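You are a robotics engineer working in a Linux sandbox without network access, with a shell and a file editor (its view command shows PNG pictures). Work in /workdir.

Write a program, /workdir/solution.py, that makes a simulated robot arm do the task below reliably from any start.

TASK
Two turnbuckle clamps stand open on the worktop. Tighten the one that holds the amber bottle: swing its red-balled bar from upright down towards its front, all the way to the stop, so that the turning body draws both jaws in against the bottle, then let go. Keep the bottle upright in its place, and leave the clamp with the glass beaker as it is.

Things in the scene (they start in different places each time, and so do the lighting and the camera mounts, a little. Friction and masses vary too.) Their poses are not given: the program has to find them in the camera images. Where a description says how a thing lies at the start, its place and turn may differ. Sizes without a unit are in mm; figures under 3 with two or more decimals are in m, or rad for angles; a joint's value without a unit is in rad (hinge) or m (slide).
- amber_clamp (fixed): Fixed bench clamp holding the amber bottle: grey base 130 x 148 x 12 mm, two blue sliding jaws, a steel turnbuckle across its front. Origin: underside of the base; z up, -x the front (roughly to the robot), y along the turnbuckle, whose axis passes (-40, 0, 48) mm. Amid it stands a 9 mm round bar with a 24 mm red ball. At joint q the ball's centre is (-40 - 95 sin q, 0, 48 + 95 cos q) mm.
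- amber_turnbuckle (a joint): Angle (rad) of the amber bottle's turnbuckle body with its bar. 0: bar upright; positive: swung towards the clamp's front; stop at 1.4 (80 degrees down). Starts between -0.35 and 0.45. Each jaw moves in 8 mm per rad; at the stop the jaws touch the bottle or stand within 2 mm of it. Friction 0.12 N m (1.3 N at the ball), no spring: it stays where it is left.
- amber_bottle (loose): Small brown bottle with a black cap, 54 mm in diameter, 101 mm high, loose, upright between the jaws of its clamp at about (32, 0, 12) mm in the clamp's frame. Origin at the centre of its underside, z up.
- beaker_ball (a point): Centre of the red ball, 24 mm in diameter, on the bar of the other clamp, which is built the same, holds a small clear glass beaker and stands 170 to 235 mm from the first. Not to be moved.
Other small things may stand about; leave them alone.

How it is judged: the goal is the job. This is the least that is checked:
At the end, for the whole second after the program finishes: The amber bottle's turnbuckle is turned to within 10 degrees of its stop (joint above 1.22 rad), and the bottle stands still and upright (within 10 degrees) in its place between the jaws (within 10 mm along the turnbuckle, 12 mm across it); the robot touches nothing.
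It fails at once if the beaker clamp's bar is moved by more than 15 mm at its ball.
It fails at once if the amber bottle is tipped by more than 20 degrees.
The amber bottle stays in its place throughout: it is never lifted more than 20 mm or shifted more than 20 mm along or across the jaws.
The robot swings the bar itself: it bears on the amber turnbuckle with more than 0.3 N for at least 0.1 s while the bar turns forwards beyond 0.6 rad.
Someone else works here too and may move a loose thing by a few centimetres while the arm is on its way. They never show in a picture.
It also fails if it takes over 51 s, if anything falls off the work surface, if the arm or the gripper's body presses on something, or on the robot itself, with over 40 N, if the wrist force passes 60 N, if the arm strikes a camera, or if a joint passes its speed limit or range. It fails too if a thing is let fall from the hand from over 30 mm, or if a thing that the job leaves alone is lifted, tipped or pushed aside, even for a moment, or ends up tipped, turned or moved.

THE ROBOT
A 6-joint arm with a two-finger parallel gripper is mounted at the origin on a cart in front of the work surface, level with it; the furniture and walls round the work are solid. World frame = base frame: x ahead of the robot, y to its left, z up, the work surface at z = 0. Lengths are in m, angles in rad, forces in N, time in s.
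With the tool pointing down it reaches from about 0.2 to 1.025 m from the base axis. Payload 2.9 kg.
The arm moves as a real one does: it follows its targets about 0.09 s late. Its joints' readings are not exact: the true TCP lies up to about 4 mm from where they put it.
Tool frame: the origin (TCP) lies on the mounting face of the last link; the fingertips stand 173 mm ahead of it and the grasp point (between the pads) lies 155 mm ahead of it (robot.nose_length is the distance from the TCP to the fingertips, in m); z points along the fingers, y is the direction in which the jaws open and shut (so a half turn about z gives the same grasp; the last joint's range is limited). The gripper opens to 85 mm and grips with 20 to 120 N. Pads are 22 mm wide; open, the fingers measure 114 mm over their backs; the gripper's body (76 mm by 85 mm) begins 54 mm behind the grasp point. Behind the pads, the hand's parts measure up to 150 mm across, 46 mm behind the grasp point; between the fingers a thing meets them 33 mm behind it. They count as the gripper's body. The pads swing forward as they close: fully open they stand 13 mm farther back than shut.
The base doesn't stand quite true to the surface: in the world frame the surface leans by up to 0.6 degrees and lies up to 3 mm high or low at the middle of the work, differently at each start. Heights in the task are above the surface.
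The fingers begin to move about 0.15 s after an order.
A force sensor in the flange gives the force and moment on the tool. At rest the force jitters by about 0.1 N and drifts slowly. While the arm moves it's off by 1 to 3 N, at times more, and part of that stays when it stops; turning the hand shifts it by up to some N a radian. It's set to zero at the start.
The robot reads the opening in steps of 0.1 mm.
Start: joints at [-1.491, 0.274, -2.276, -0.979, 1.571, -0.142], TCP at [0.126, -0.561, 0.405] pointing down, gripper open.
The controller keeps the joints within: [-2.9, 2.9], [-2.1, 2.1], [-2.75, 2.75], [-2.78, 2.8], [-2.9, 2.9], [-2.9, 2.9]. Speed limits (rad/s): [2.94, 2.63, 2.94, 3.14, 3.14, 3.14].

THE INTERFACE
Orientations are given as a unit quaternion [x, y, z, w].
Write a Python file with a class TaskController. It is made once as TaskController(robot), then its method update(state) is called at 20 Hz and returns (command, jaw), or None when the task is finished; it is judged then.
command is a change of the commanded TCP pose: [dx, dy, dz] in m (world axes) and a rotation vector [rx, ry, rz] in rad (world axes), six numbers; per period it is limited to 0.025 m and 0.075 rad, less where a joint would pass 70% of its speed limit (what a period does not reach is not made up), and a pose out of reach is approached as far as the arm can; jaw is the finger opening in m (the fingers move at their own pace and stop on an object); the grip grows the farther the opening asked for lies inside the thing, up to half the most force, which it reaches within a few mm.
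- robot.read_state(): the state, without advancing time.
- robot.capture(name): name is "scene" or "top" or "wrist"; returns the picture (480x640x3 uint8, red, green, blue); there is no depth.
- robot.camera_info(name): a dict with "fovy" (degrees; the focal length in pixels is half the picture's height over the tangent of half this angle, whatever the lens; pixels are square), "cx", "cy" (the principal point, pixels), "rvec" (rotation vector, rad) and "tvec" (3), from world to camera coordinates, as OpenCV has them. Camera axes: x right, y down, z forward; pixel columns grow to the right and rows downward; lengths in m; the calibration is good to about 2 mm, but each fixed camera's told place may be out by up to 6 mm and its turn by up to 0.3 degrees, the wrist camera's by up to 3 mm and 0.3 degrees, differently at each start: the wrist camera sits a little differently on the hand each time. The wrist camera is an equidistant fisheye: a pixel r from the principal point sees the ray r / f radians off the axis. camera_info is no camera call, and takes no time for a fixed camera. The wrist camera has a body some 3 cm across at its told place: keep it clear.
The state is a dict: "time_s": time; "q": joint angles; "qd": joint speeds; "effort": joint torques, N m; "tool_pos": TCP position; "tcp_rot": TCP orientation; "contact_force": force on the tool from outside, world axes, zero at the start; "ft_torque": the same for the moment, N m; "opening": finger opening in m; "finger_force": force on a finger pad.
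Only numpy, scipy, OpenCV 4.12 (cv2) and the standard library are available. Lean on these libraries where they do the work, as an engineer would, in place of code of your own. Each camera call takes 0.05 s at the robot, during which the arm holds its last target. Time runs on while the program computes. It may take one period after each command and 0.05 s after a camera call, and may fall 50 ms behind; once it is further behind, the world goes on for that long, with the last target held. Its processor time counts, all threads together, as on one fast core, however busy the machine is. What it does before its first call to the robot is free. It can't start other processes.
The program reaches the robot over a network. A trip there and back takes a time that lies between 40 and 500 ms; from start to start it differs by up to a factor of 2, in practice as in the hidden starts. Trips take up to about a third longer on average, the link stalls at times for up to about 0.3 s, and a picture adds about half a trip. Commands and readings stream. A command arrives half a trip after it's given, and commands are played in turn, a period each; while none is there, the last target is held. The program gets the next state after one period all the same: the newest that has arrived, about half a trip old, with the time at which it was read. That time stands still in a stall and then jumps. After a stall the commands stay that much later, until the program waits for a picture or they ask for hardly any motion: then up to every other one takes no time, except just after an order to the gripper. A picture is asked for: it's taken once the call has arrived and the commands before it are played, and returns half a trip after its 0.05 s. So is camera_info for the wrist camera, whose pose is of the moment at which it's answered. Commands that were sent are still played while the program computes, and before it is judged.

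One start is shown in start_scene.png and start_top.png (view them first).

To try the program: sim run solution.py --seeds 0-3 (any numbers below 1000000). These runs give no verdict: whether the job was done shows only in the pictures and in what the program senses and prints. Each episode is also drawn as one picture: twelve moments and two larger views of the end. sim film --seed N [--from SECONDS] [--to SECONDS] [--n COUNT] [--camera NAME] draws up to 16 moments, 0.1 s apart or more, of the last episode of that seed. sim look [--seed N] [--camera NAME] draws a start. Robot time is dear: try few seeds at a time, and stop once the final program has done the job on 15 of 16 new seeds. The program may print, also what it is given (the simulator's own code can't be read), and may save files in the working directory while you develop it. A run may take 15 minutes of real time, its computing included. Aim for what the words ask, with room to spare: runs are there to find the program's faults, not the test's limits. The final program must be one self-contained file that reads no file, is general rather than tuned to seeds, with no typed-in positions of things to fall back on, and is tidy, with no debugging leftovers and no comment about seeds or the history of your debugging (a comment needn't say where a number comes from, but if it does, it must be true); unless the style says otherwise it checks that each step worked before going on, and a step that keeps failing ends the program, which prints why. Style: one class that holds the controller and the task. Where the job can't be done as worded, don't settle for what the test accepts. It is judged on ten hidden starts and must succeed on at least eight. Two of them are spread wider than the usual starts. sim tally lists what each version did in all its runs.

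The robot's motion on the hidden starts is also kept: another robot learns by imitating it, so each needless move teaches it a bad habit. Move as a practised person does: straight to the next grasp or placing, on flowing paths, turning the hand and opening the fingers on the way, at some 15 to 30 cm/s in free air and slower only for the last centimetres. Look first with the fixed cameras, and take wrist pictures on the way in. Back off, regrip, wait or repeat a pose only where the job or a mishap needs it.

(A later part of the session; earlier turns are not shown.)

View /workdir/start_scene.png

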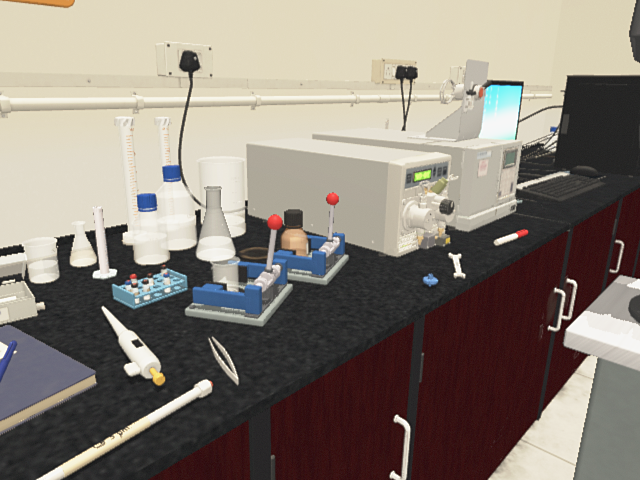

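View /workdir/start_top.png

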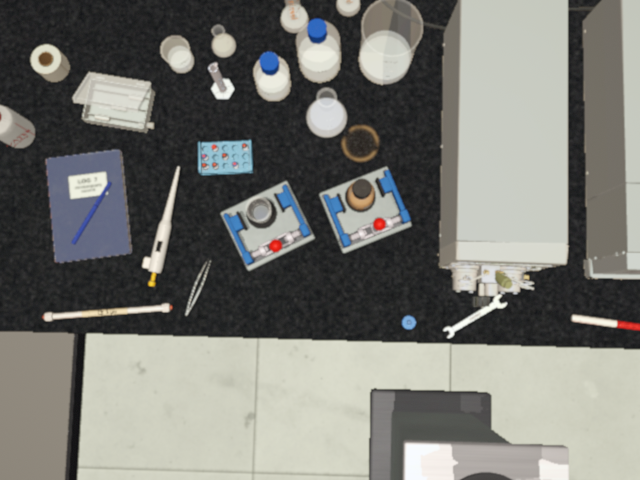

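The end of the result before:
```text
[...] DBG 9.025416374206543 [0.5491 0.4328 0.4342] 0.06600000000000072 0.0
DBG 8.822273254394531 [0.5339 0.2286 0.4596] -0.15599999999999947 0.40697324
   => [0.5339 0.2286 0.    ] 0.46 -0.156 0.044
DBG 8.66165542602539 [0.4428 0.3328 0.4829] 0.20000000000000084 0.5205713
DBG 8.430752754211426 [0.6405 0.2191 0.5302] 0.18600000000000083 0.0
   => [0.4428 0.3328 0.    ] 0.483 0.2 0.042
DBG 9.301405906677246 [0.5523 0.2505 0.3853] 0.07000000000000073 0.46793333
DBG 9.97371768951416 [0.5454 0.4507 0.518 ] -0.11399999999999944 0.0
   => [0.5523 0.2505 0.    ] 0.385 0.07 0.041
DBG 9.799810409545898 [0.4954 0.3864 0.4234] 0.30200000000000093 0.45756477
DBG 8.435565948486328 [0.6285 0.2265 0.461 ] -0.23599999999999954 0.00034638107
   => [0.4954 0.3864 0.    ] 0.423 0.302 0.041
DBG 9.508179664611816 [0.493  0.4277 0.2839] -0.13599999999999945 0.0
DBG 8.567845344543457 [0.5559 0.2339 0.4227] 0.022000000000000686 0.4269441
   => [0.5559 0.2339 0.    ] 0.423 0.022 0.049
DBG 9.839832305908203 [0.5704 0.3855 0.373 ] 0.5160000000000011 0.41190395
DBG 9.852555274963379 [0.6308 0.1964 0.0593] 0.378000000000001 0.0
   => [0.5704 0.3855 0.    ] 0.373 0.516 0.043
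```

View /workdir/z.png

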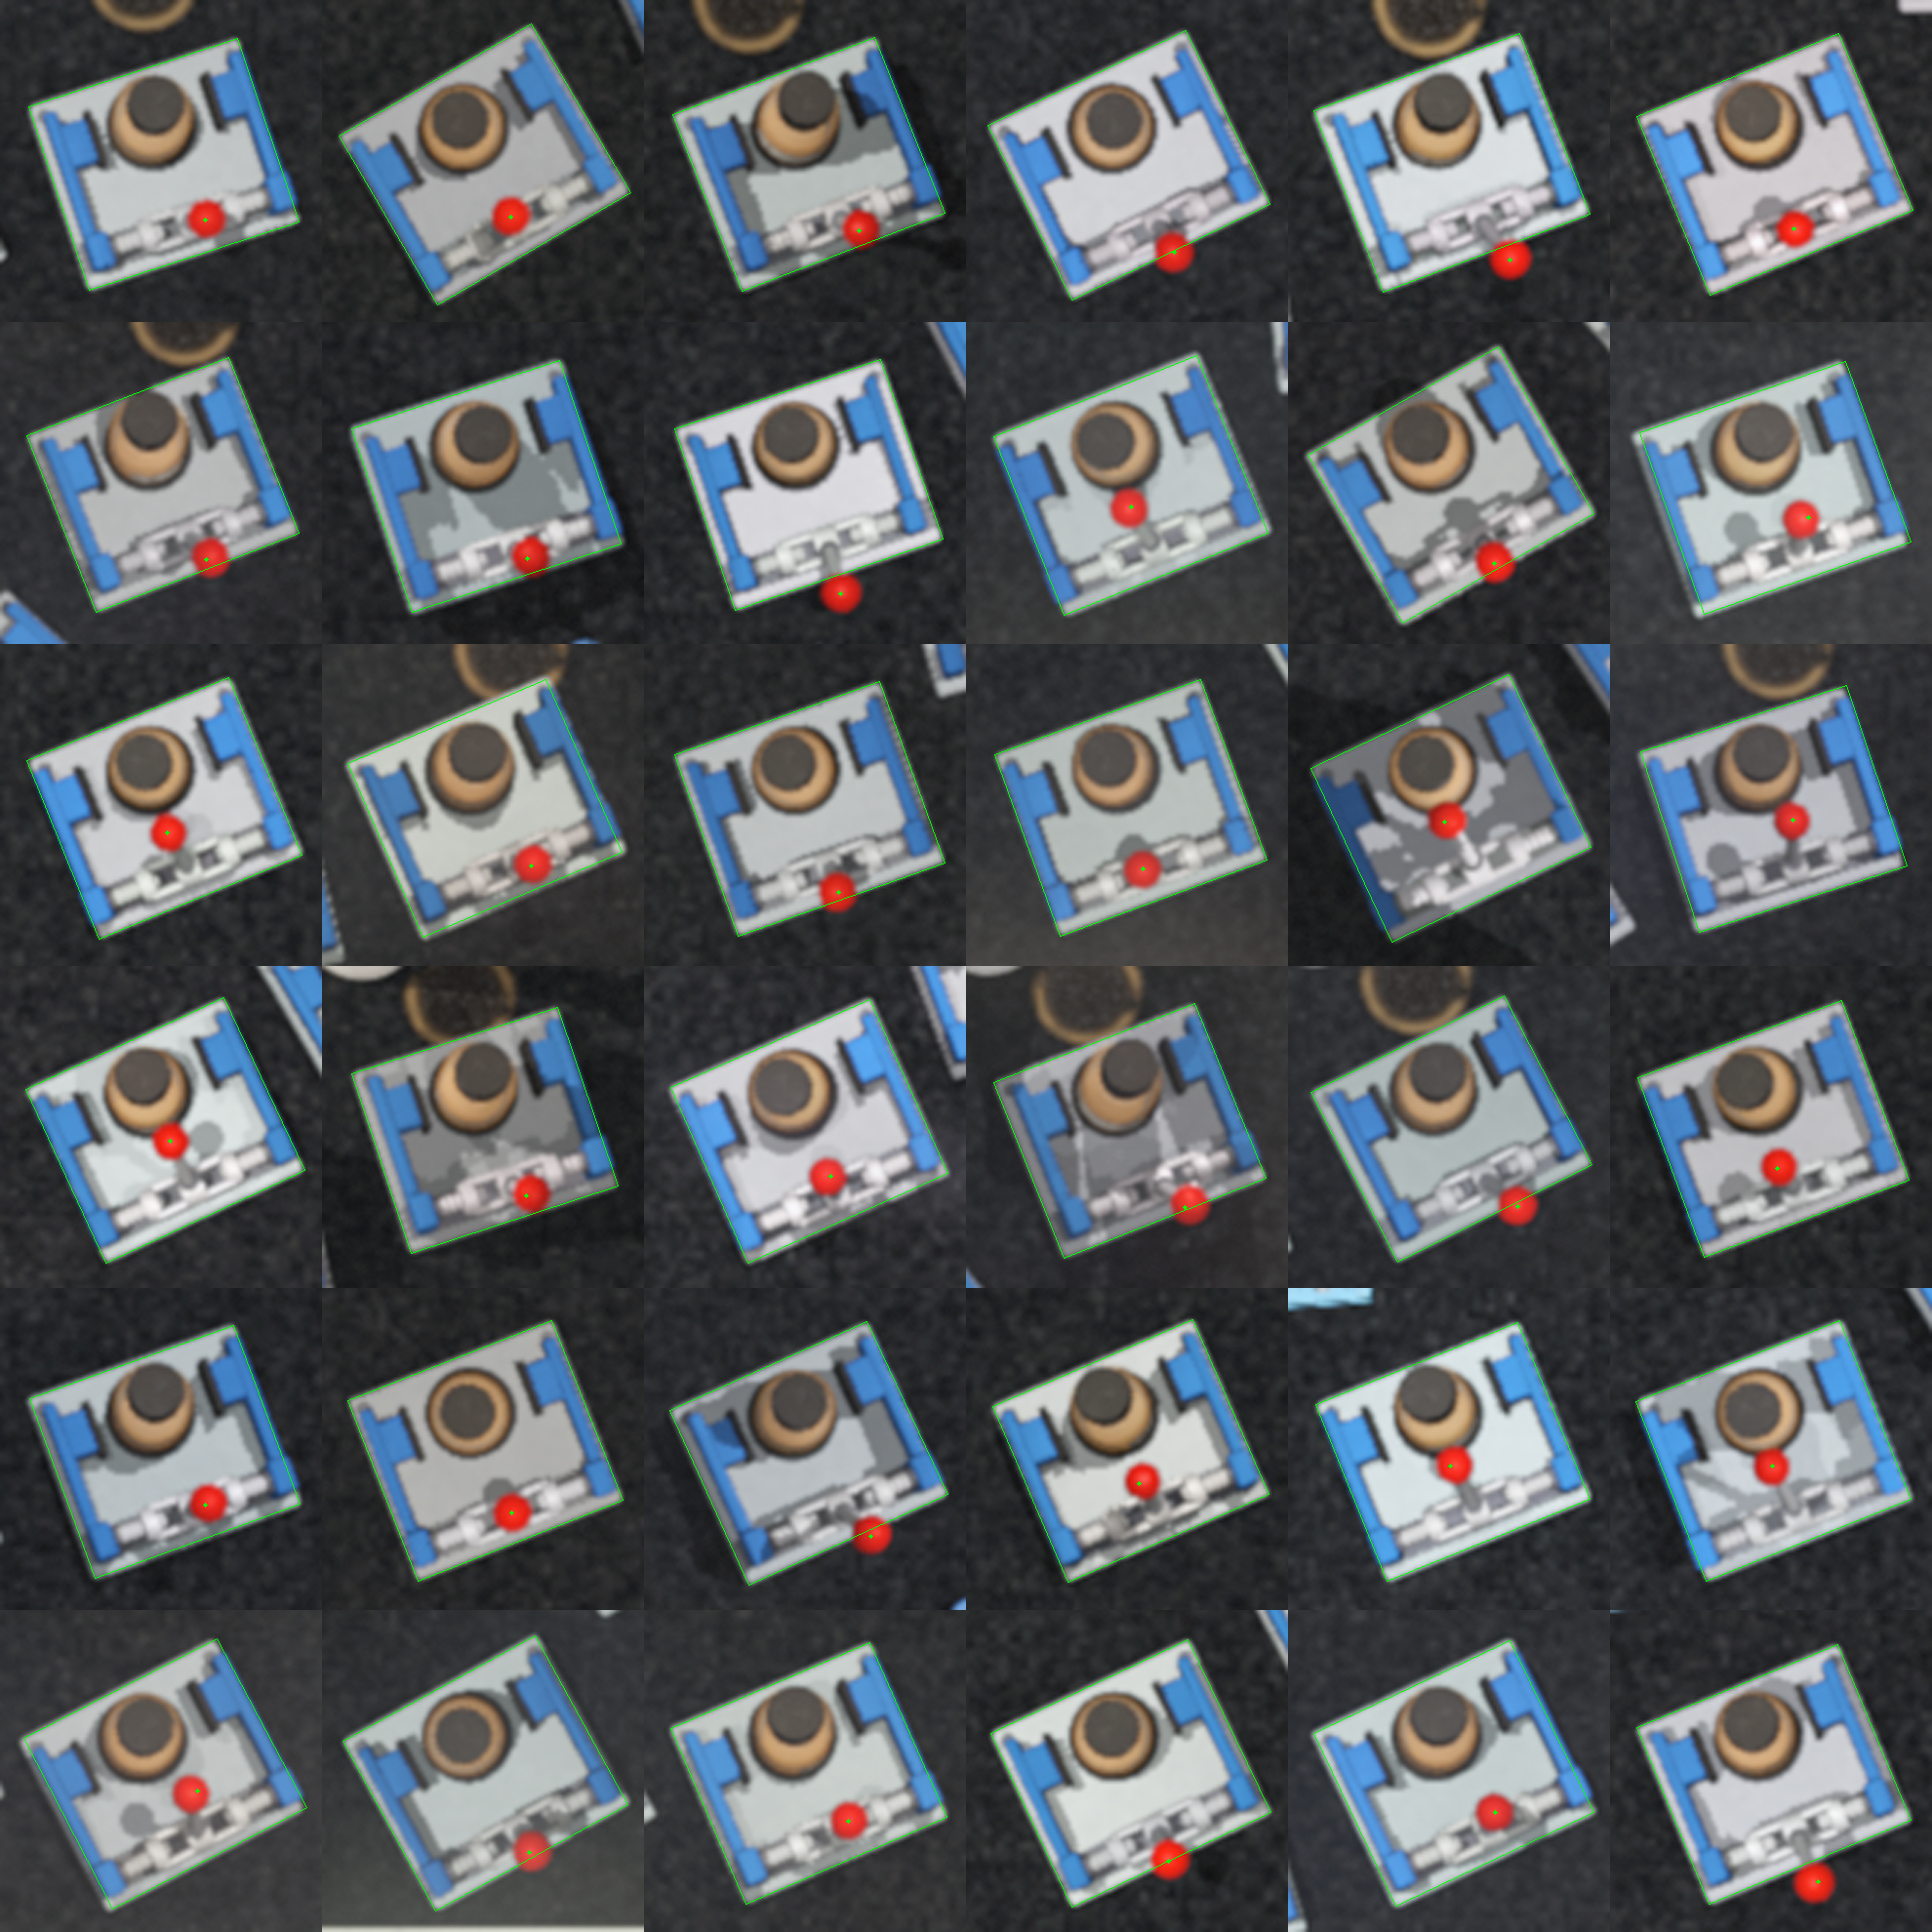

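```bash
cd /workdir; mkdir -p log; cat > tail.py <<'E'

import pickle, glob
_Base = TaskController
class _Rb:
    def __init__(s, r, pics): s.r=r; s.pics=pics
    def capture(s, n):
        p=s.r.capture(n); s.pics.append((n,p,s.r.read_state())); return p
    def __getattr__(s, a): return getattr(s.r, a)
class TaskController(_Base):
    def __init__(s, robot):
        s.log=[]; s.pics=[]; super().__init__(_Rb(robot, s.pics))
        s.k=len(glob.glob('log/*.pkl'))
    def update(s, st):
        out=super().update(st)
        g=s.steps; ph=[]
        while g is not None and g.gi_frame is not None:
            ph.append(g.gi_code.co_name); g=g.gi_yieldfrom
        s.log.append((st, s.position.copy(), s.jaw, '/'.join(ph[1:])))
        if out is None:
            pickle.dump((s.log,s.pics,s.heading,s.mount),open(f'log/{s.k:03d}.pkl','wb')); print('log',s.k)
        return out
E
cat > tr.py <<'E'
import pickle,sys,numpy as np
from scipy.spatial.transform import Rotation as R
np.set_printoptions(precision=1,suppress=True,linewidth=200,floatmode='fixed')
log,pics,H,m=pickle.load(open(f'log/{int(sys.argv[1]):03d}.pkl','rb'))
for i,(st,p,j,ph) in enumerate(log):
    if ph.startswith('approach/follow') and i%8: continue
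    g=st['tool_pos']+R.from_quat(st['tcp_rot']).apply([0,0,.155])
    print(f"{st['time_s']:.2f} {ph:18s}",H.inv().apply(p)*1e3,H.inv().apply(g-p)*1e3,'F',H.inv().apply(st['contact_force']),f"op {st['opening']*1e3:.1f} ff {st['finger_force']:.1f}", np.round(st['q'],2).tolist() if ph.startswith('app') else '')
E
cat solution.py tail.py > dev.py; sim run dev.py --seeds 0; python3 tr.py 0
```

```text
seed 0: ran (12.84 s, 0.06 s of it while the program computed)
  peaks (forces smoothed over 0.04 s; joint_speed as a share of its limit): {'wrist_N': 27.3, 'joint_speed': 0.26}
  printed:
    DBG 10.25011157989502 [0.57507293 0.44764068 0.46045496] -0.05399999999999938 0.0
    DBG 9.91685962677002 [0.61273425 0.2468477  0.31894816] 0.1380000000000008 0.4280469
    DBG wrist [0.56234229 0.23020714 0.14209684] [array([0.55185938, 0.22563055, 0.12217437])]
    DBG wrist [0.47487853 0.19958403 0.03666872] [array([0.46745714, 0.19752753, 0.04449193])]
    Clamp tightened: stop felt, bar seen at 1.41 rad.
    log 0
seed 0 drawn, picture: /workdir/pics/film_7_0.png
1 run
0.00 approach/follow    [ -55.7 -571.9  249.2] [-0.0 -0.0 -0.0] F [0.0 0.0 0.0] op 85.4 ff 0.0 [-1.49, 0.27, -2.28, -0.98, 1.57, -0.14]
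0.83 approach/follow    [ -30.4 -551.1  249.2] [-25.3 -20.9  -0.0] F [-0.6 -0.0  0.4] op 74.4 ff 0.0 [-1.49, 0.27, -2.28, -0.98, 1.57, -0.14]
1.23 approach/follow    [  52.6 -482.0  249.4] [-64.9 -53.9  -0.5] F [-1.2  0.1 -0.7] op 50.1 ff 0.0 [-1.43, 0.21, -2.37, -1.01, 1.57, -0.18]
1.63 approach/follow    [ 143.3 -404.6  250.3] [-66.3 -56.3  -0.8] F [-1.6  0.3  1.1] op 50.1 ff 0.0 [-1.26, 0.09, -2.54, -1.06, 1.57, -0.22]
2.03 approach/follow    [ 232.6 -325.7  251.7] [-65.4 -57.9  -0.4] F [-1.6  1.0 -0.1] op 50.1 ff 0.0 [-1.04, -0.02, -2.65, -1.06, 1.57, -0.22]
2.43 approach/follow    [ 320.3 -245.0  253.1] [-63.8 -60.2   1.3] F [-3.6  0.8 -1.1] op 50.1 ff 0.0 [-0.76, -0.08, -2.69, -1.05, 1.57, -0.16]
2.83 approach/follow    [ 406.5 -162.6  253.4] [-65.6 -58.1   2.8] F [-4.5  1.0 -0.3] op 50.1 ff 0.0 [-0.46, -0.07, -2.68, -1.05, 1.57, -0.08]
3.23 approach/follow    [491.0 -78.6 250.1] [-65.3 -59.7   5.4] F [-5.6 -1.5 -1.1] op 50.1 ff 0.0 [-0.18, 0.03, -2.58, -1.05, 1.57, -0.01]
3.63 approach/follow    [571.9   5.3 235.4] [-61.7 -60.2  17.1] F [-7.9 -1.3 -2.2] op 50.1 ff 0.0 [0.05, 0.17, -2.44, -1.04, 1.57, 0.0]
4.03 approach/follow    [606.0  42.1 200.4] [-20.8 -17.9  30.8] F [-7.8 -0.8  0.5] op 50.1 ff 0.0 [0.22, 0.34, -2.27, -1.04, 1.57, -0.02]
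4.28 approach/hold      [606.2  42.3 197.1] [-3.6  0.7  8.6] F [-7.5 -1.9 -1.1] op 50.1 ff 0.0 [0.25, 0.42, -2.24, -1.09, 1.57, -0.05]
4.33 approach/hold      [606.2  42.3 197.1] [-3.0  0.8  4.7] F [-8.1 -2.1 -1.0] op 50.1 ff 0.0 [0.25, 0.43, -2.24, -1.1, 1.57, -0.06]
4.38 grasp/follow       [606.1  42.3 197.0] [-2.7  0.8  2.2] F [-8.4 -1.9 -1.1] op 50.1 ff 0.0 
4.72 grasp/follow       [605.9  42.2 196.3] [0.3 0.6 2.8] F [-7.6 -2.1 -0.3] op 50.1 ff 0.0 
4.78 grasp/follow       [605.4  42.2 194.6] [0.9 0.7 4.6] F [-8.1 -2.4  0.1] op 50.1 ff 0.0 
4.83 grasp/follow       [604.5  42.0 191.4] [1.8 0.8 7.4] F [-8.0 -2.1 -0.5] op 50.1 ff 0.0 
4.88 grasp/follow       [603.1  41.8 186.7] [ 3.0  1.0 11.6] F [-8.0 -2.5 -0.5] op 50.1 ff 0.0 
4.92 grasp/follow       [601.4  41.6 180.8] [ 4.7  1.3 17.1] F [-7.7 -2.1 -0.4] op 50.1 ff 0.0 
4.97 grasp/follow       [599.5  41.3 173.9] [ 6.7  1.6 23.7] F [-8.1 -2.3 -0.9] op 50.1 ff 0.0 
5.03 grasp/follow       [597.8  41.0 166.6] [ 9.1  1.8 30.9] F [-8.1 -2.1 -0.5] op 50.1 ff 0.0 
5.08 grasp/follow       [596.4  40.8 159.3] [11.6  1.9 38.0] F [-8.0 -2.9 -0.4] op 50.1 ff 0.0 
5.12 grasp/follow       [595.5  40.7 151.9] [13.7  1.9 44.1] F [-8.3 -2.2  0.3] op 50.1 ff 0.0 
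5.17 grasp/follow       [595.1  40.6 144.4] [13.8  1.9 47.8] F [-8.3 -3.4  0.8] op 50.1 ff 0.0 
5.22 grasp/follow       [594.9  40.6 137.3] [12.6  1.8 50.0] F [-6.7 -3.5  1.2] op 50.1 ff 0.0 
5.28 grasp/follow       [594.9  40.6 131.1] [ 9.8  1.5 47.5] F [-7.8 -3.1 -0.2] op 50.1 ff 0.0 
5.33 grasp/follow       [594.9  40.6 126.2] [ 7.2  1.2 44.0] F [-8.0 -1.9 -1.6] op 50.1 ff 0.0 
5.38 grasp/follow       [594.9  40.6 122.9] [ 5.2  1.0 39.0] F [-7.7 -1.7  0.1] op 50.1 ff 0.0 
5.42 grasp/follow       [594.9  40.6 121.1] [ 4.0  0.9 34.1] F [-8.3 -1.8 -1.3] op 50.1 ff 0.0 
5.47 grasp/follow       [594.9  40.6 120.3] [ 3.3  0.8 25.7] F [-7.9 -2.2 -0.0] op 50.1 ff 0.0 
5.53 grasp/follow       [594.9  40.6 120.3] [ 3.1  0.8 18.4] F [-7.9 -3.0  0.6] op 50.1 ff 0.0 
5.58 grasp/wait_for     [594.9  40.6 120.3] [ 3.0  0.8 11.7] F [-7.7 -2.1 -0.2] op 50.1 ff 0.0 
5.62 grasp/wait_for     [594.9  40.6 120.3] [2.7 0.7 6.0] F [-7.7 -1.7 -0.9] op 50.1 ff 0.0 
5.67 grasp/wait_for     [594.9  40.6 120.3] [2.1 0.7 1.9] F [-6.8 -2.7 -0.3] op 50.1 ff 0.0 
5.72 grasp/wait_for     [594.9  40.6 120.3] [ 1.5  0.6 -0.4] F [-6.8 -3.3 -0.3] op 50.1 ff 0.0 
5.78 grasp/wait_for     [594.9  40.6 120.3] [ 1.1  0.4 -0.9] F [-7.4 -2.5  0.3] op 50.1 ff 0.0 
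5.83 grasp/wait_for     [594.9  40.6 120.3] [ 0.7  0.3 -1.0] F [-7.2 -2.3  0.0] op 50.1 ff 0.0 
5.88 grasp/wait_for     [594.9  40.6 120.3] [ 0.4  0.2 -1.2] F [-7.1 -2.4  0.0] op 50.1 ff 0.0 
5.92 grasp/wait_for     [594.9  40.6 120.3] [ 0.2  0.1 -1.3] F [-6.9 -2.4 -0.0] op 45.3 ff 0.0 
5.97 grasp/wait_for     [594.9  40.6 120.3] [ 0.0  0.1 -1.4] F [-7.1 -2.4  0.0] op 38.0 ff 0.0 
6.03 grasp/wait_for     [594.9  40.6 120.3] [-0.1 -0.0 -1.4] F [-7.0 -2.1 -0.1] op 30.5 ff 0.0 
6.07 swing/follow       [594.8  40.6 120.2] [-0.1  0.0 -1.4] F [-7.1  6.6  3.0] op 24.3 ff 3.8 
6.12 swing/follow       [593.9  40.6 120.1] [ 0.8  0.7 -1.3] F [-7.9 17.7  6.1] op 22.2 ff 8.1 
6.17 swing/follow       [591.9  40.6 119.8] [ 2.9  0.7 -1.0] F [-8.0 17.0  6.0] op 22.2 ff 8.0 
6.22 swing/follow       [588.3  40.6 119.1] [ 6.4  0.7 -0.3] F [-8.1 17.0  5.7] op 22.2 ff 8.1 
6.28 swing/follow       [583.5  40.6 118.0] [11.2  0.7  0.8] F [-7.9 17.1  6.1] op 22.2 ff 8.1 
6.33 swing/follow       [578.0  40.6 116.3] [16.7  0.7  2.5] F [-8.9 16.8  5.1] op 22.2 ff 8.2 
6.38 swing/follow       [572.5  40.6 114.3] [22.2  0.7  4.6] F [-5.4 17.0  1.3] op 22.2 ff 8.5 
6.42 swing/follow       [567.1  40.6 111.9] [26.9  0.7  7.0] F [-6.0 16.2 -0.3] op 22.2 ff 8.3 
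6.47 swing/follow       [561.9  40.6 109.3] [30.4  0.8  9.5] F [-5.4 14.5 -0.1] op 22.2 ff 7.3 
6.53 swing/follow       [556.8  40.6 106.2] [32.3  1.0 12.2] F [-5.8  9.5 -1.0] op 22.2 ff 5.7 
6.58 swing/follow       [552.0  40.6 102.9] [32.6  1.2 14.9] F [-5.1  6.9 -3.5] op 22.1 ff 4.7 
6.62 swing/follow       [547.3  40.6  99.3] [31.7  1.2 17.7] F [ -3.1   7.2 -11.2] op 22.1 ff 6.3 
6.67 swing/follow       [542.9  40.6  95.4] [30.3  1.2 20.9] F [  0.6  11.3 -17.5] op 22.1 ff 8.8 
6.72 swing/follow       [538.7  40.6  91.3] [29.0  1.3 24.0] F [  3.7  12.1 -21.1] op 22.1 ff 11.6 
6.78 swing/follow       [534.8  40.6  86.8] [27.8  1.4 26.5] F [  3.1  11.8 -19.9] op 22.1 ff 12.8 
6.83 swing/follow       [531.2  40.6  82.2] [26.8  1.4 28.7] F [  2.9  11.0 -13.8] op 22.1 ff 12.4 
6.88 swing/follow       [527.9  40.6  77.3] [25.8  1.3 30.6] F [-3.3 12.3 -1.9] op 22.1 ff 11.0 
6.92 swing/follow       [524.9  40.6  72.3] [24.6  1.3 32.4] F [-8.1 12.9  4.0] op 22.1 ff 8.8 
6.97 swing/follow       [522.2  40.6  67.1] [23.0  1.3 33.7] F [-9.4 11.5  5.4] op 22.1 ff 6.5 
7.03 swing/follow       [519.8  40.6  61.7] [21.1  1.3 34.9] F [-9.2  8.6  3.5] op 22.1 ff 5.0 
7.08 swing/follow       [517.8  40.6  56.3] [19.2  1.2 35.7] F [-9.0  8.1  4.2] op 22.1 ff 4.2 
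7.12 swing/follow       [516.4  40.6  51.6] [17.0  1.1 35.7] F [-9.4  7.3  4.4] op 22.1 ff 3.6 
7.17 swing/follow       [515.5  40.6  48.1] [14.5  1.0 34.1] F [-10.0   7.2   3.8] op 22.1 ff 3.7 
7.22 swing/follow       [515.0  40.6  46.0] [12.0  0.9 31.0] F [-10.8   6.4   3.9] op 22.1 ff 3.9 
7.28 swing/follow       [514.9  40.6  45.2] [ 9.4  0.9 26.4] F [-12.0   6.0   3.7] op 22.1 ff 4.1 
7.33 swing/follow       [514.8  40.6  45.1] [ 7.0  0.9 20.9] F [-12.2   6.2   4.0] op 22.1 ff 4.3 
7.38 swing/hold         [514.8  40.6  45.1] [ 4.8  0.9 15.3] F [-12.1   6.4   3.7] op 22.1 ff 4.3 
7.42 swing/hold         [514.8  40.6  45.1] [2.9 0.9 9.9] F [-12.6   7.0   2.3] op 22.1 ff 4.3 
7.47 swing/hold         [514.8  40.6  45.1] [1.4 0.9 5.4] F [-10.2   6.6   1.5] op 22.1 ff 4.4 
7.53 swing/hold         [514.8  40.6  45.1] [0.5 0.9 2.5] F [-6.1  6.7  0.3] op 22.1 ff 4.3 
7.58 swing/hold         [514.8  40.6  45.1] [0.1 0.9 1.3] F [-5.1  7.0 -0.1] op 22.1 ff 4.4 
7.62 swing/hold         [514.8  40.6  45.1] [0.1 0.9 1.3] F [-7.0  7.1 -1.8] op 22.1 ff 4.4 
7.67 swing/hold         [514.8  40.6  45.1] [0.2 0.9 1.3] F [-7.0  7.0 -1.4] op 22.1 ff 4.5 
7.72 swing/hold         [514.8  40.6  45.1] [0.2 0.9 1.3] F [-7.2  6.9 -1.4] op 22.1 ff 4.5 
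7.78 swing/hold         [514.8  40.6  45.1] [0.2 0.9 1.3] F [-6.9  7.1 -1.5] op 22.1 ff 4.5 
7.83 swing/hold         [514.8  40.6  45.1] [0.1 0.9 1.3] F [-7.0  7.0 -1.6] op 22.1 ff 4.5 
7.88 swing              [514.8  40.6  45.1] [0.1 0.9 1.3] F [-6.8  7.2 -1.9] op 22.1 ff 4.5 
7.92 swing              [514.8  40.6  44.8] [0.2 0.9 1.6] F [-6.9  7.1 -1.4] op 22.1 ff 4.5 
7.97 swing              [514.7  40.6  44.6] [0.2 0.9 1.9] F [-7.1  7.0 -1.6] op 22.1 ff 4.5 
8.03 swing              [514.7  40.6  44.3] [0.3 0.9 2.2] F [-6.9  6.8 -1.4] op 22.1 ff 4.5 
8.07 swing              [514.6  40.6  44.0] [0.4 0.9 2.4] F [-6.6  7.2 -1.5] op 22.1 ff 4.5 
8.12 swing              [514.6  40.6  43.7] [0.4 0.9 2.7] F [-7.0  7.1 -1.5] op 22.1 ff 4.5 
8.18 swing              [514.5  40.6  43.4] [0.5 0.9 3.0] F [-6.7  7.1 -1.6] op 22.1 ff 4.5 
8.22 swing              [514.5  40.6  43.2] [0.7 0.9 3.5] F [-9.9  7.3 -0.4] op 22.1 ff 4.6 
8.28 swing              [514.4  40.6  42.9] [1.0 0.9 4.0] F [-12.3   7.6  -0.1] op 22.1 ff 4.8 
8.32 swing              [514.4  40.6  42.6] [1.1 0.9 4.5] F [-14.9   7.1   0.8] op 22.1 ff 4.9 
8.37 swing              [514.3  40.6  42.3] [1.3 0.9 4.9] F [-15.4   7.4   0.5] op 22.1 ff 5.0 
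8.43 swing              [514.3  40.6  42.0] [1.6 0.9 5.4] F [-16.0   8.0   0.8] op 22.1 ff 5.1 
8.47 swing              [514.2  40.6  41.7] [1.6 0.9 5.6] F [-16.5   8.0   3.9] op 22.1 ff 5.2 
8.53 swing              [514.2  40.6  41.5] [1.7 0.9 5.6] F [-15.4   8.3   3.3] op 22.1 ff 5.1 
8.57 swing              [514.1  40.6  41.2] [1.6 0.9 5.5] F [-15.0   7.8   2.9] op 22.1 ff 5.1 
8.62 swing              [514.1  40.6  40.9] [1.5 0.9 5.5] F [-14.6   7.3   2.6] op 22.1 ff 5.0 
8.67 swing              [514.0  40.6  40.6] [1.5 0.9 5.5] F [-14.6   7.4   2.6] op 22.1 ff 4.9 
8.72 swing              [514.0  40.6  40.3] [1.4 0.9 5.4] F [-13.8   7.4   2.9] op 22.1 ff 4.9 
8.78 swing              [514.0  40.6  40.1] [1.4 0.9 5.4] F [-13.2   7.1   2.5] op 22.1 ff 4.8 
8.82 swing              [513.9  40.6  39.8] [1.4 0.9 5.4] F [-13.7   7.5   2.3] op 22.1 ff 4.8 
8.88 swing              [513.9  40.6  39.5] [1.3 0.9 5.4] F [-13.5   7.1   2.1] op 22.1 ff 4.7 
8.93 swing              [513.8  40.6  39.2] [1.3 0.9 5.4] F [-13.3   7.1   2.8] op 22.1 ff 4.7 
8.97 swing              [513.8  40.6  38.9] [1.2 0.9 5.4] F [-13.1   6.3   2.5] op 22.1 ff 4.6 
9.03 swing              [513.8  40.6  38.6] [1.2 0.9 5.4] F [-13.0   6.6   2.5] op 22.1 ff 4.6 
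9.07 swing              [513.7  40.6  38.4] [1.2 0.9 5.4] F [-12.8   6.4   2.3] op 22.1 ff 4.5 
9.12 swing              [513.7  40.6  38.1] [1.1 0.9 5.4] F [-12.2   6.6   2.5] op 22.1 ff 4.5 
9.18 swing              [513.6  40.6  37.8] [1.0 0.9 5.4] F [-11.8   6.4   2.3] op 22.1 ff 4.4 
9.22 swing              [513.6  40.6  37.5] [1.0 0.9 5.4] F [-11.7   6.1   1.9] op 22.1 ff 4.3 
9.27 swing              [513.6  40.6  37.2] [1.0 1.0 5.4] F [-10.6   6.2   2.4] op 22.1 ff 4.3 
9.32 swing              [513.5  40.6  37.0] [0.9 1.0 5.4] F [-9.6  6.2  2.0] op 22.1 ff 4.2 
9.38 swing              [513.5  40.6  36.7] [0.9 1.0 5.4] F [-8.9  6.1  1.7] op 22.1 ff 4.2 
9.42 swing/hold         [513.5  40.6  36.7] [0.8 1.0 5.2] F [-8.8  5.8  1.4] op 22.1 ff 4.1 
9.47 swing/hold         [513.5  40.6  36.7] [0.7 1.0 4.8] F [-8.0  5.6  1.4] op 22.1 ff 4.1 
9.53 swing/hold         [513.5  40.6  36.7] [0.6 1.0 4.5] F [-7.4  5.5  0.8] op 22.1 ff 4.0 
9.57 swing/hold         [513.5  40.6  36.7] [0.6 1.0 4.3] F [-7.1  5.4  0.9] op 22.1 ff 3.9 
9.62 swing/hold         [513.5  40.6  36.7] [0.5 1.0 4.0] F [-6.1  5.3  1.2] op 22.1 ff 3.9 
9.68 swing/hold         [513.5  40.6  36.7] [0.4 1.0 3.7] F [-6.0  4.6  0.9] op 22.1 ff 3.8 
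9.72 swing/hold         [513.5  40.6  36.7] [0.3 1.0 3.5] F [-5.6  4.8  0.3] op 22.1 ff 3.8 
9.78 swing/hold         [513.5  40.6  36.7] [0.3 1.0 3.5] F [-5.5  4.6  0.7] op 22.1 ff 3.8 
9.82 swing/hold         [513.5  40.6  36.7] [0.3 1.0 3.5] F [-5.3  4.5  0.3] op 22.1 ff 3.8 
9.88 swing/hold         [513.5  40.6  36.7] [0.3 1.0 3.5] F [-5.3  4.8  0.4] op 22.1 ff 3.8 
9.92 release/wait_for   [513.5  40.6  36.7] [0.3 1.0 3.5] F [-5.4  4.7  0.5] op 22.1 ff 3.8 
9.97 release/wait_for   [513.5  40.6  36.7] [0.3 1.0 3.5] F [-5.5  4.7  0.5] op 22.1 ff 3.8 
10.03 release/wait_for   [513.5  40.6  36.7] [0.3 1.0 3.5] F [-5.3  4.7  0.1] op 22.1 ff 3.8 
10.07 release/wait_for   [513.5  40.6  36.7] [0.3 1.0 3.5] F [-5.7  4.7  0.8] op 22.1 ff 3.8 
10.12 release/wait_for   [513.5  40.6  36.7] [0.3 1.0 3.5] F [-5.3  4.8  0.3] op 22.1 ff 3.8 
10.18 release/wait_for   [513.5  40.6  36.7] [0.3 1.0 3.5] F [-5.3  4.5  0.5] op 22.1 ff 3.8 
10.22 release/wait_for   [513.5  40.6  36.7] [0.3 1.0 3.5] F [-5.4  4.9  0.7] op 22.1 ff 3.8 
10.28 release/wait_for   [513.5  40.6  36.7] [0.3 0.9 3.5] F [-7.8 -2.9  0.3] op 26.8 ff 0.0 
10.32 release/follow     [513.5  40.6  36.7] [0.3 0.6 3.4] F [-7.7 -2.7  0.4] op 34.1 ff 0.0 
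10.38 release/follow     [513.5  40.6  37.4] [0.2 0.4 2.5] F [-7.5 -2.8  0.4] op 41.6 ff 0.0 
10.43 release/follow     [513.5  40.6  39.3] [-0.1  0.3  0.1] F [-7.2 -2.6  0.4] op 48.7 ff 0.0 
10.47 release/follow     [513.5  40.6  42.6] [-0.5  0.1 -3.9] F [-7.0 -2.3  0.0] op 49.9 ff 0.0 
10.53 release/follow     [513.5  40.6  47.4] [-0.9 -0.1 -9.3] F [-7.7 -2.2 -0.1] op 50.1 ff 0.0 
10.57 release/follow     [513.5  40.6  53.5] [ -1.1  -0.0 -15.9] F [-7.8 -2.2  0.0] op 50.1 ff 0.0 
10.62 release/follow     [513.5  40.6  60.5] [ -1.2  -0.1 -23.0] F [-7.5 -2.1  0.3] op 50.1 ff 0.0 
10.68 release/follow     [513.5  40.6  67.8] [ -1.2  -0.1 -30.4] F [-7.5 -2.0  0.1] op 50.1 ff 0.0 
10.72 release/follow     [513.5  40.6  74.9] [ -1.6  -0.0 -37.5] F [-7.7 -2.4  0.0] op 50.1 ff 0.0 
10.78 release/follow     [513.5  40.6  81.0] [ -1.9   0.0 -42.6] F [-8.7 -2.2 -0.9] op 50.1 ff 0.0 
10.82 release/follow     [513.5  40.6  85.8] [ -0.9  -0.1 -43.4] F [-8.2 -3.3 -1.3] op 50.1 ff 0.0 
10.88 release/follow     [513.5  40.6  89.1] [  0.4  -0.2 -40.1] F [-8.1 -2.5 -1.2] op 50.1 ff 0.0 
10.93 release/follow     [513.5  40.6  90.9] [  1.3  -0.3 -34.0] F [-7.7 -3.3 -1.6] op 50.1 ff 0.0 
10.97 release/follow     [513.5  40.6  91.6] [  1.8  -0.3 -26.4] F [-7.4 -3.1 -0.4] op 50.1 ff 0.0 
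11.02 release/follow     [513.5  40.6  91.7] [  2.1  -0.3 -19.6] F [-7.4 -3.0  0.0] op 50.1 ff 0.0 
11.07 release/hold       [513.5  40.6  91.7] [  2.7  -0.4 -10.8] F [-8.0 -2.0 -1.2] op 50.1 ff 0.0 
11.12 release/hold       [513.5  40.6  91.7] [ 3.4 -0.4 -4.8] F [-8.3 -2.6  0.3] op 50.1 ff 0.0 
11.18                    [513.5  40.6  91.7] [ 3.8 -0.5 -0.7] F [-8.3 -1.9 -0.3] op 50.1 ff 0.0
```

View /workdir/pics/film_7_0.png

```bash
cd /workdir; cat > wp.py <<'E'
import pickle,sys,cv2,numpy as np,solution as S
rows=[]
for k in sys.argv[1:]:
    log,pics,H,m=pickle.load(open(f'log/{int(k):03d}.pkl','rb'))
    ims=[]
    for n,p,st in pics:
        if n!='wrist':continue
        im=p[:,:,::-1].copy()
        for o in S.TaskController.red_discs(p):
            for u,v in o.astype(int):im[v,u]=(0,255,0)
        ims.append(im);print(st['time_s'],st['tool_pos'])
    rows.append(np.hstack(ims[:2]))
cv2.imwrite('z.png',np.vstack(rows))
E
python3 wp.py 0
```

View /workdir/z.png

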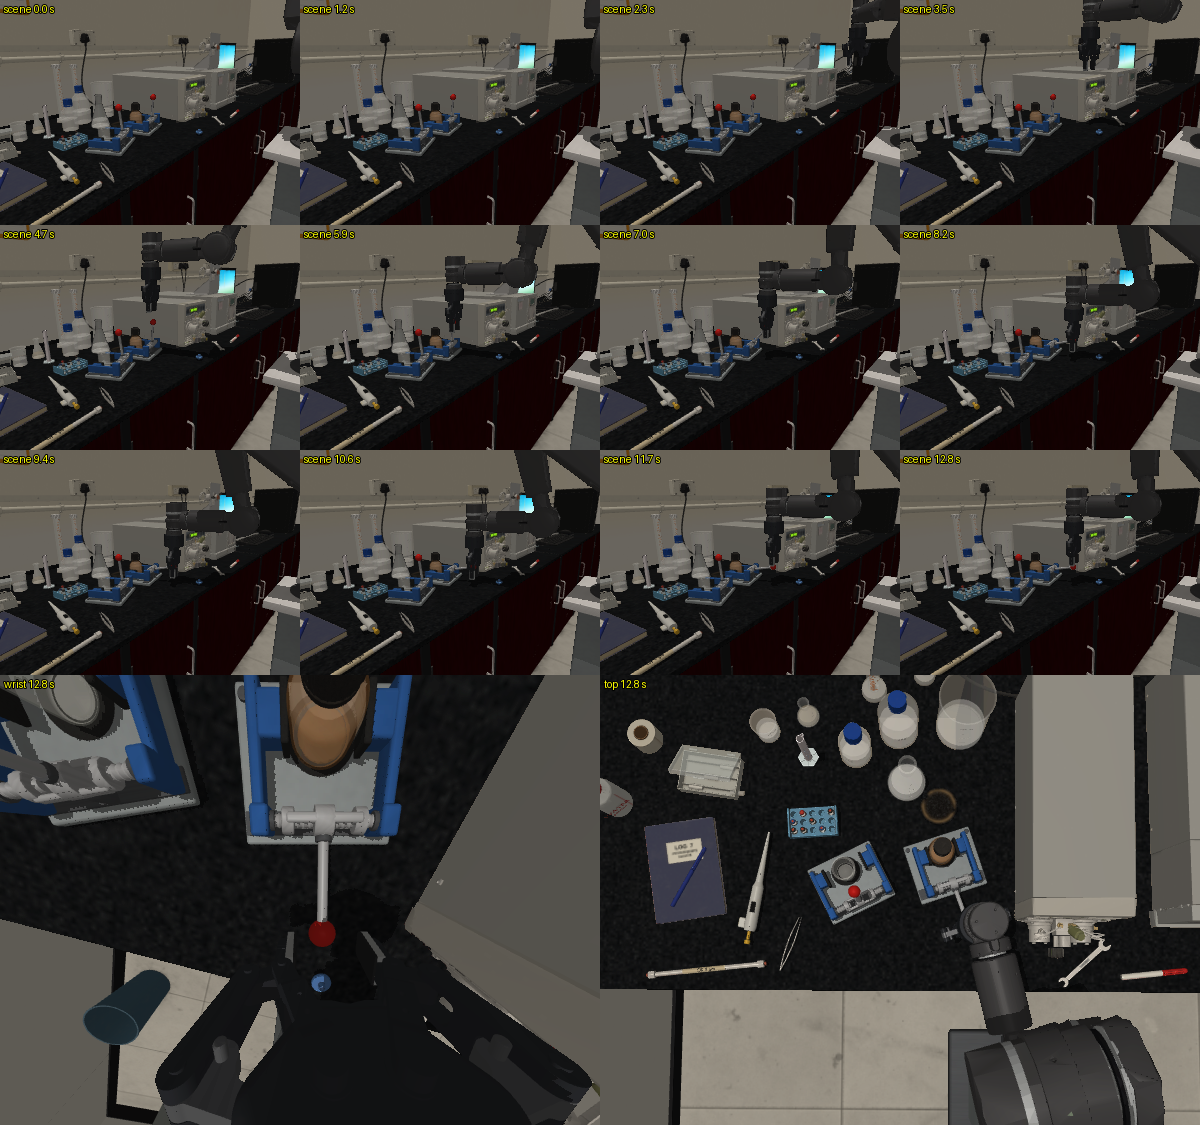

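```text
4.675 [0.56160575 0.23062182 0.35400901]
11.4667 [0.47545838 0.19937302 0.24725585]
```

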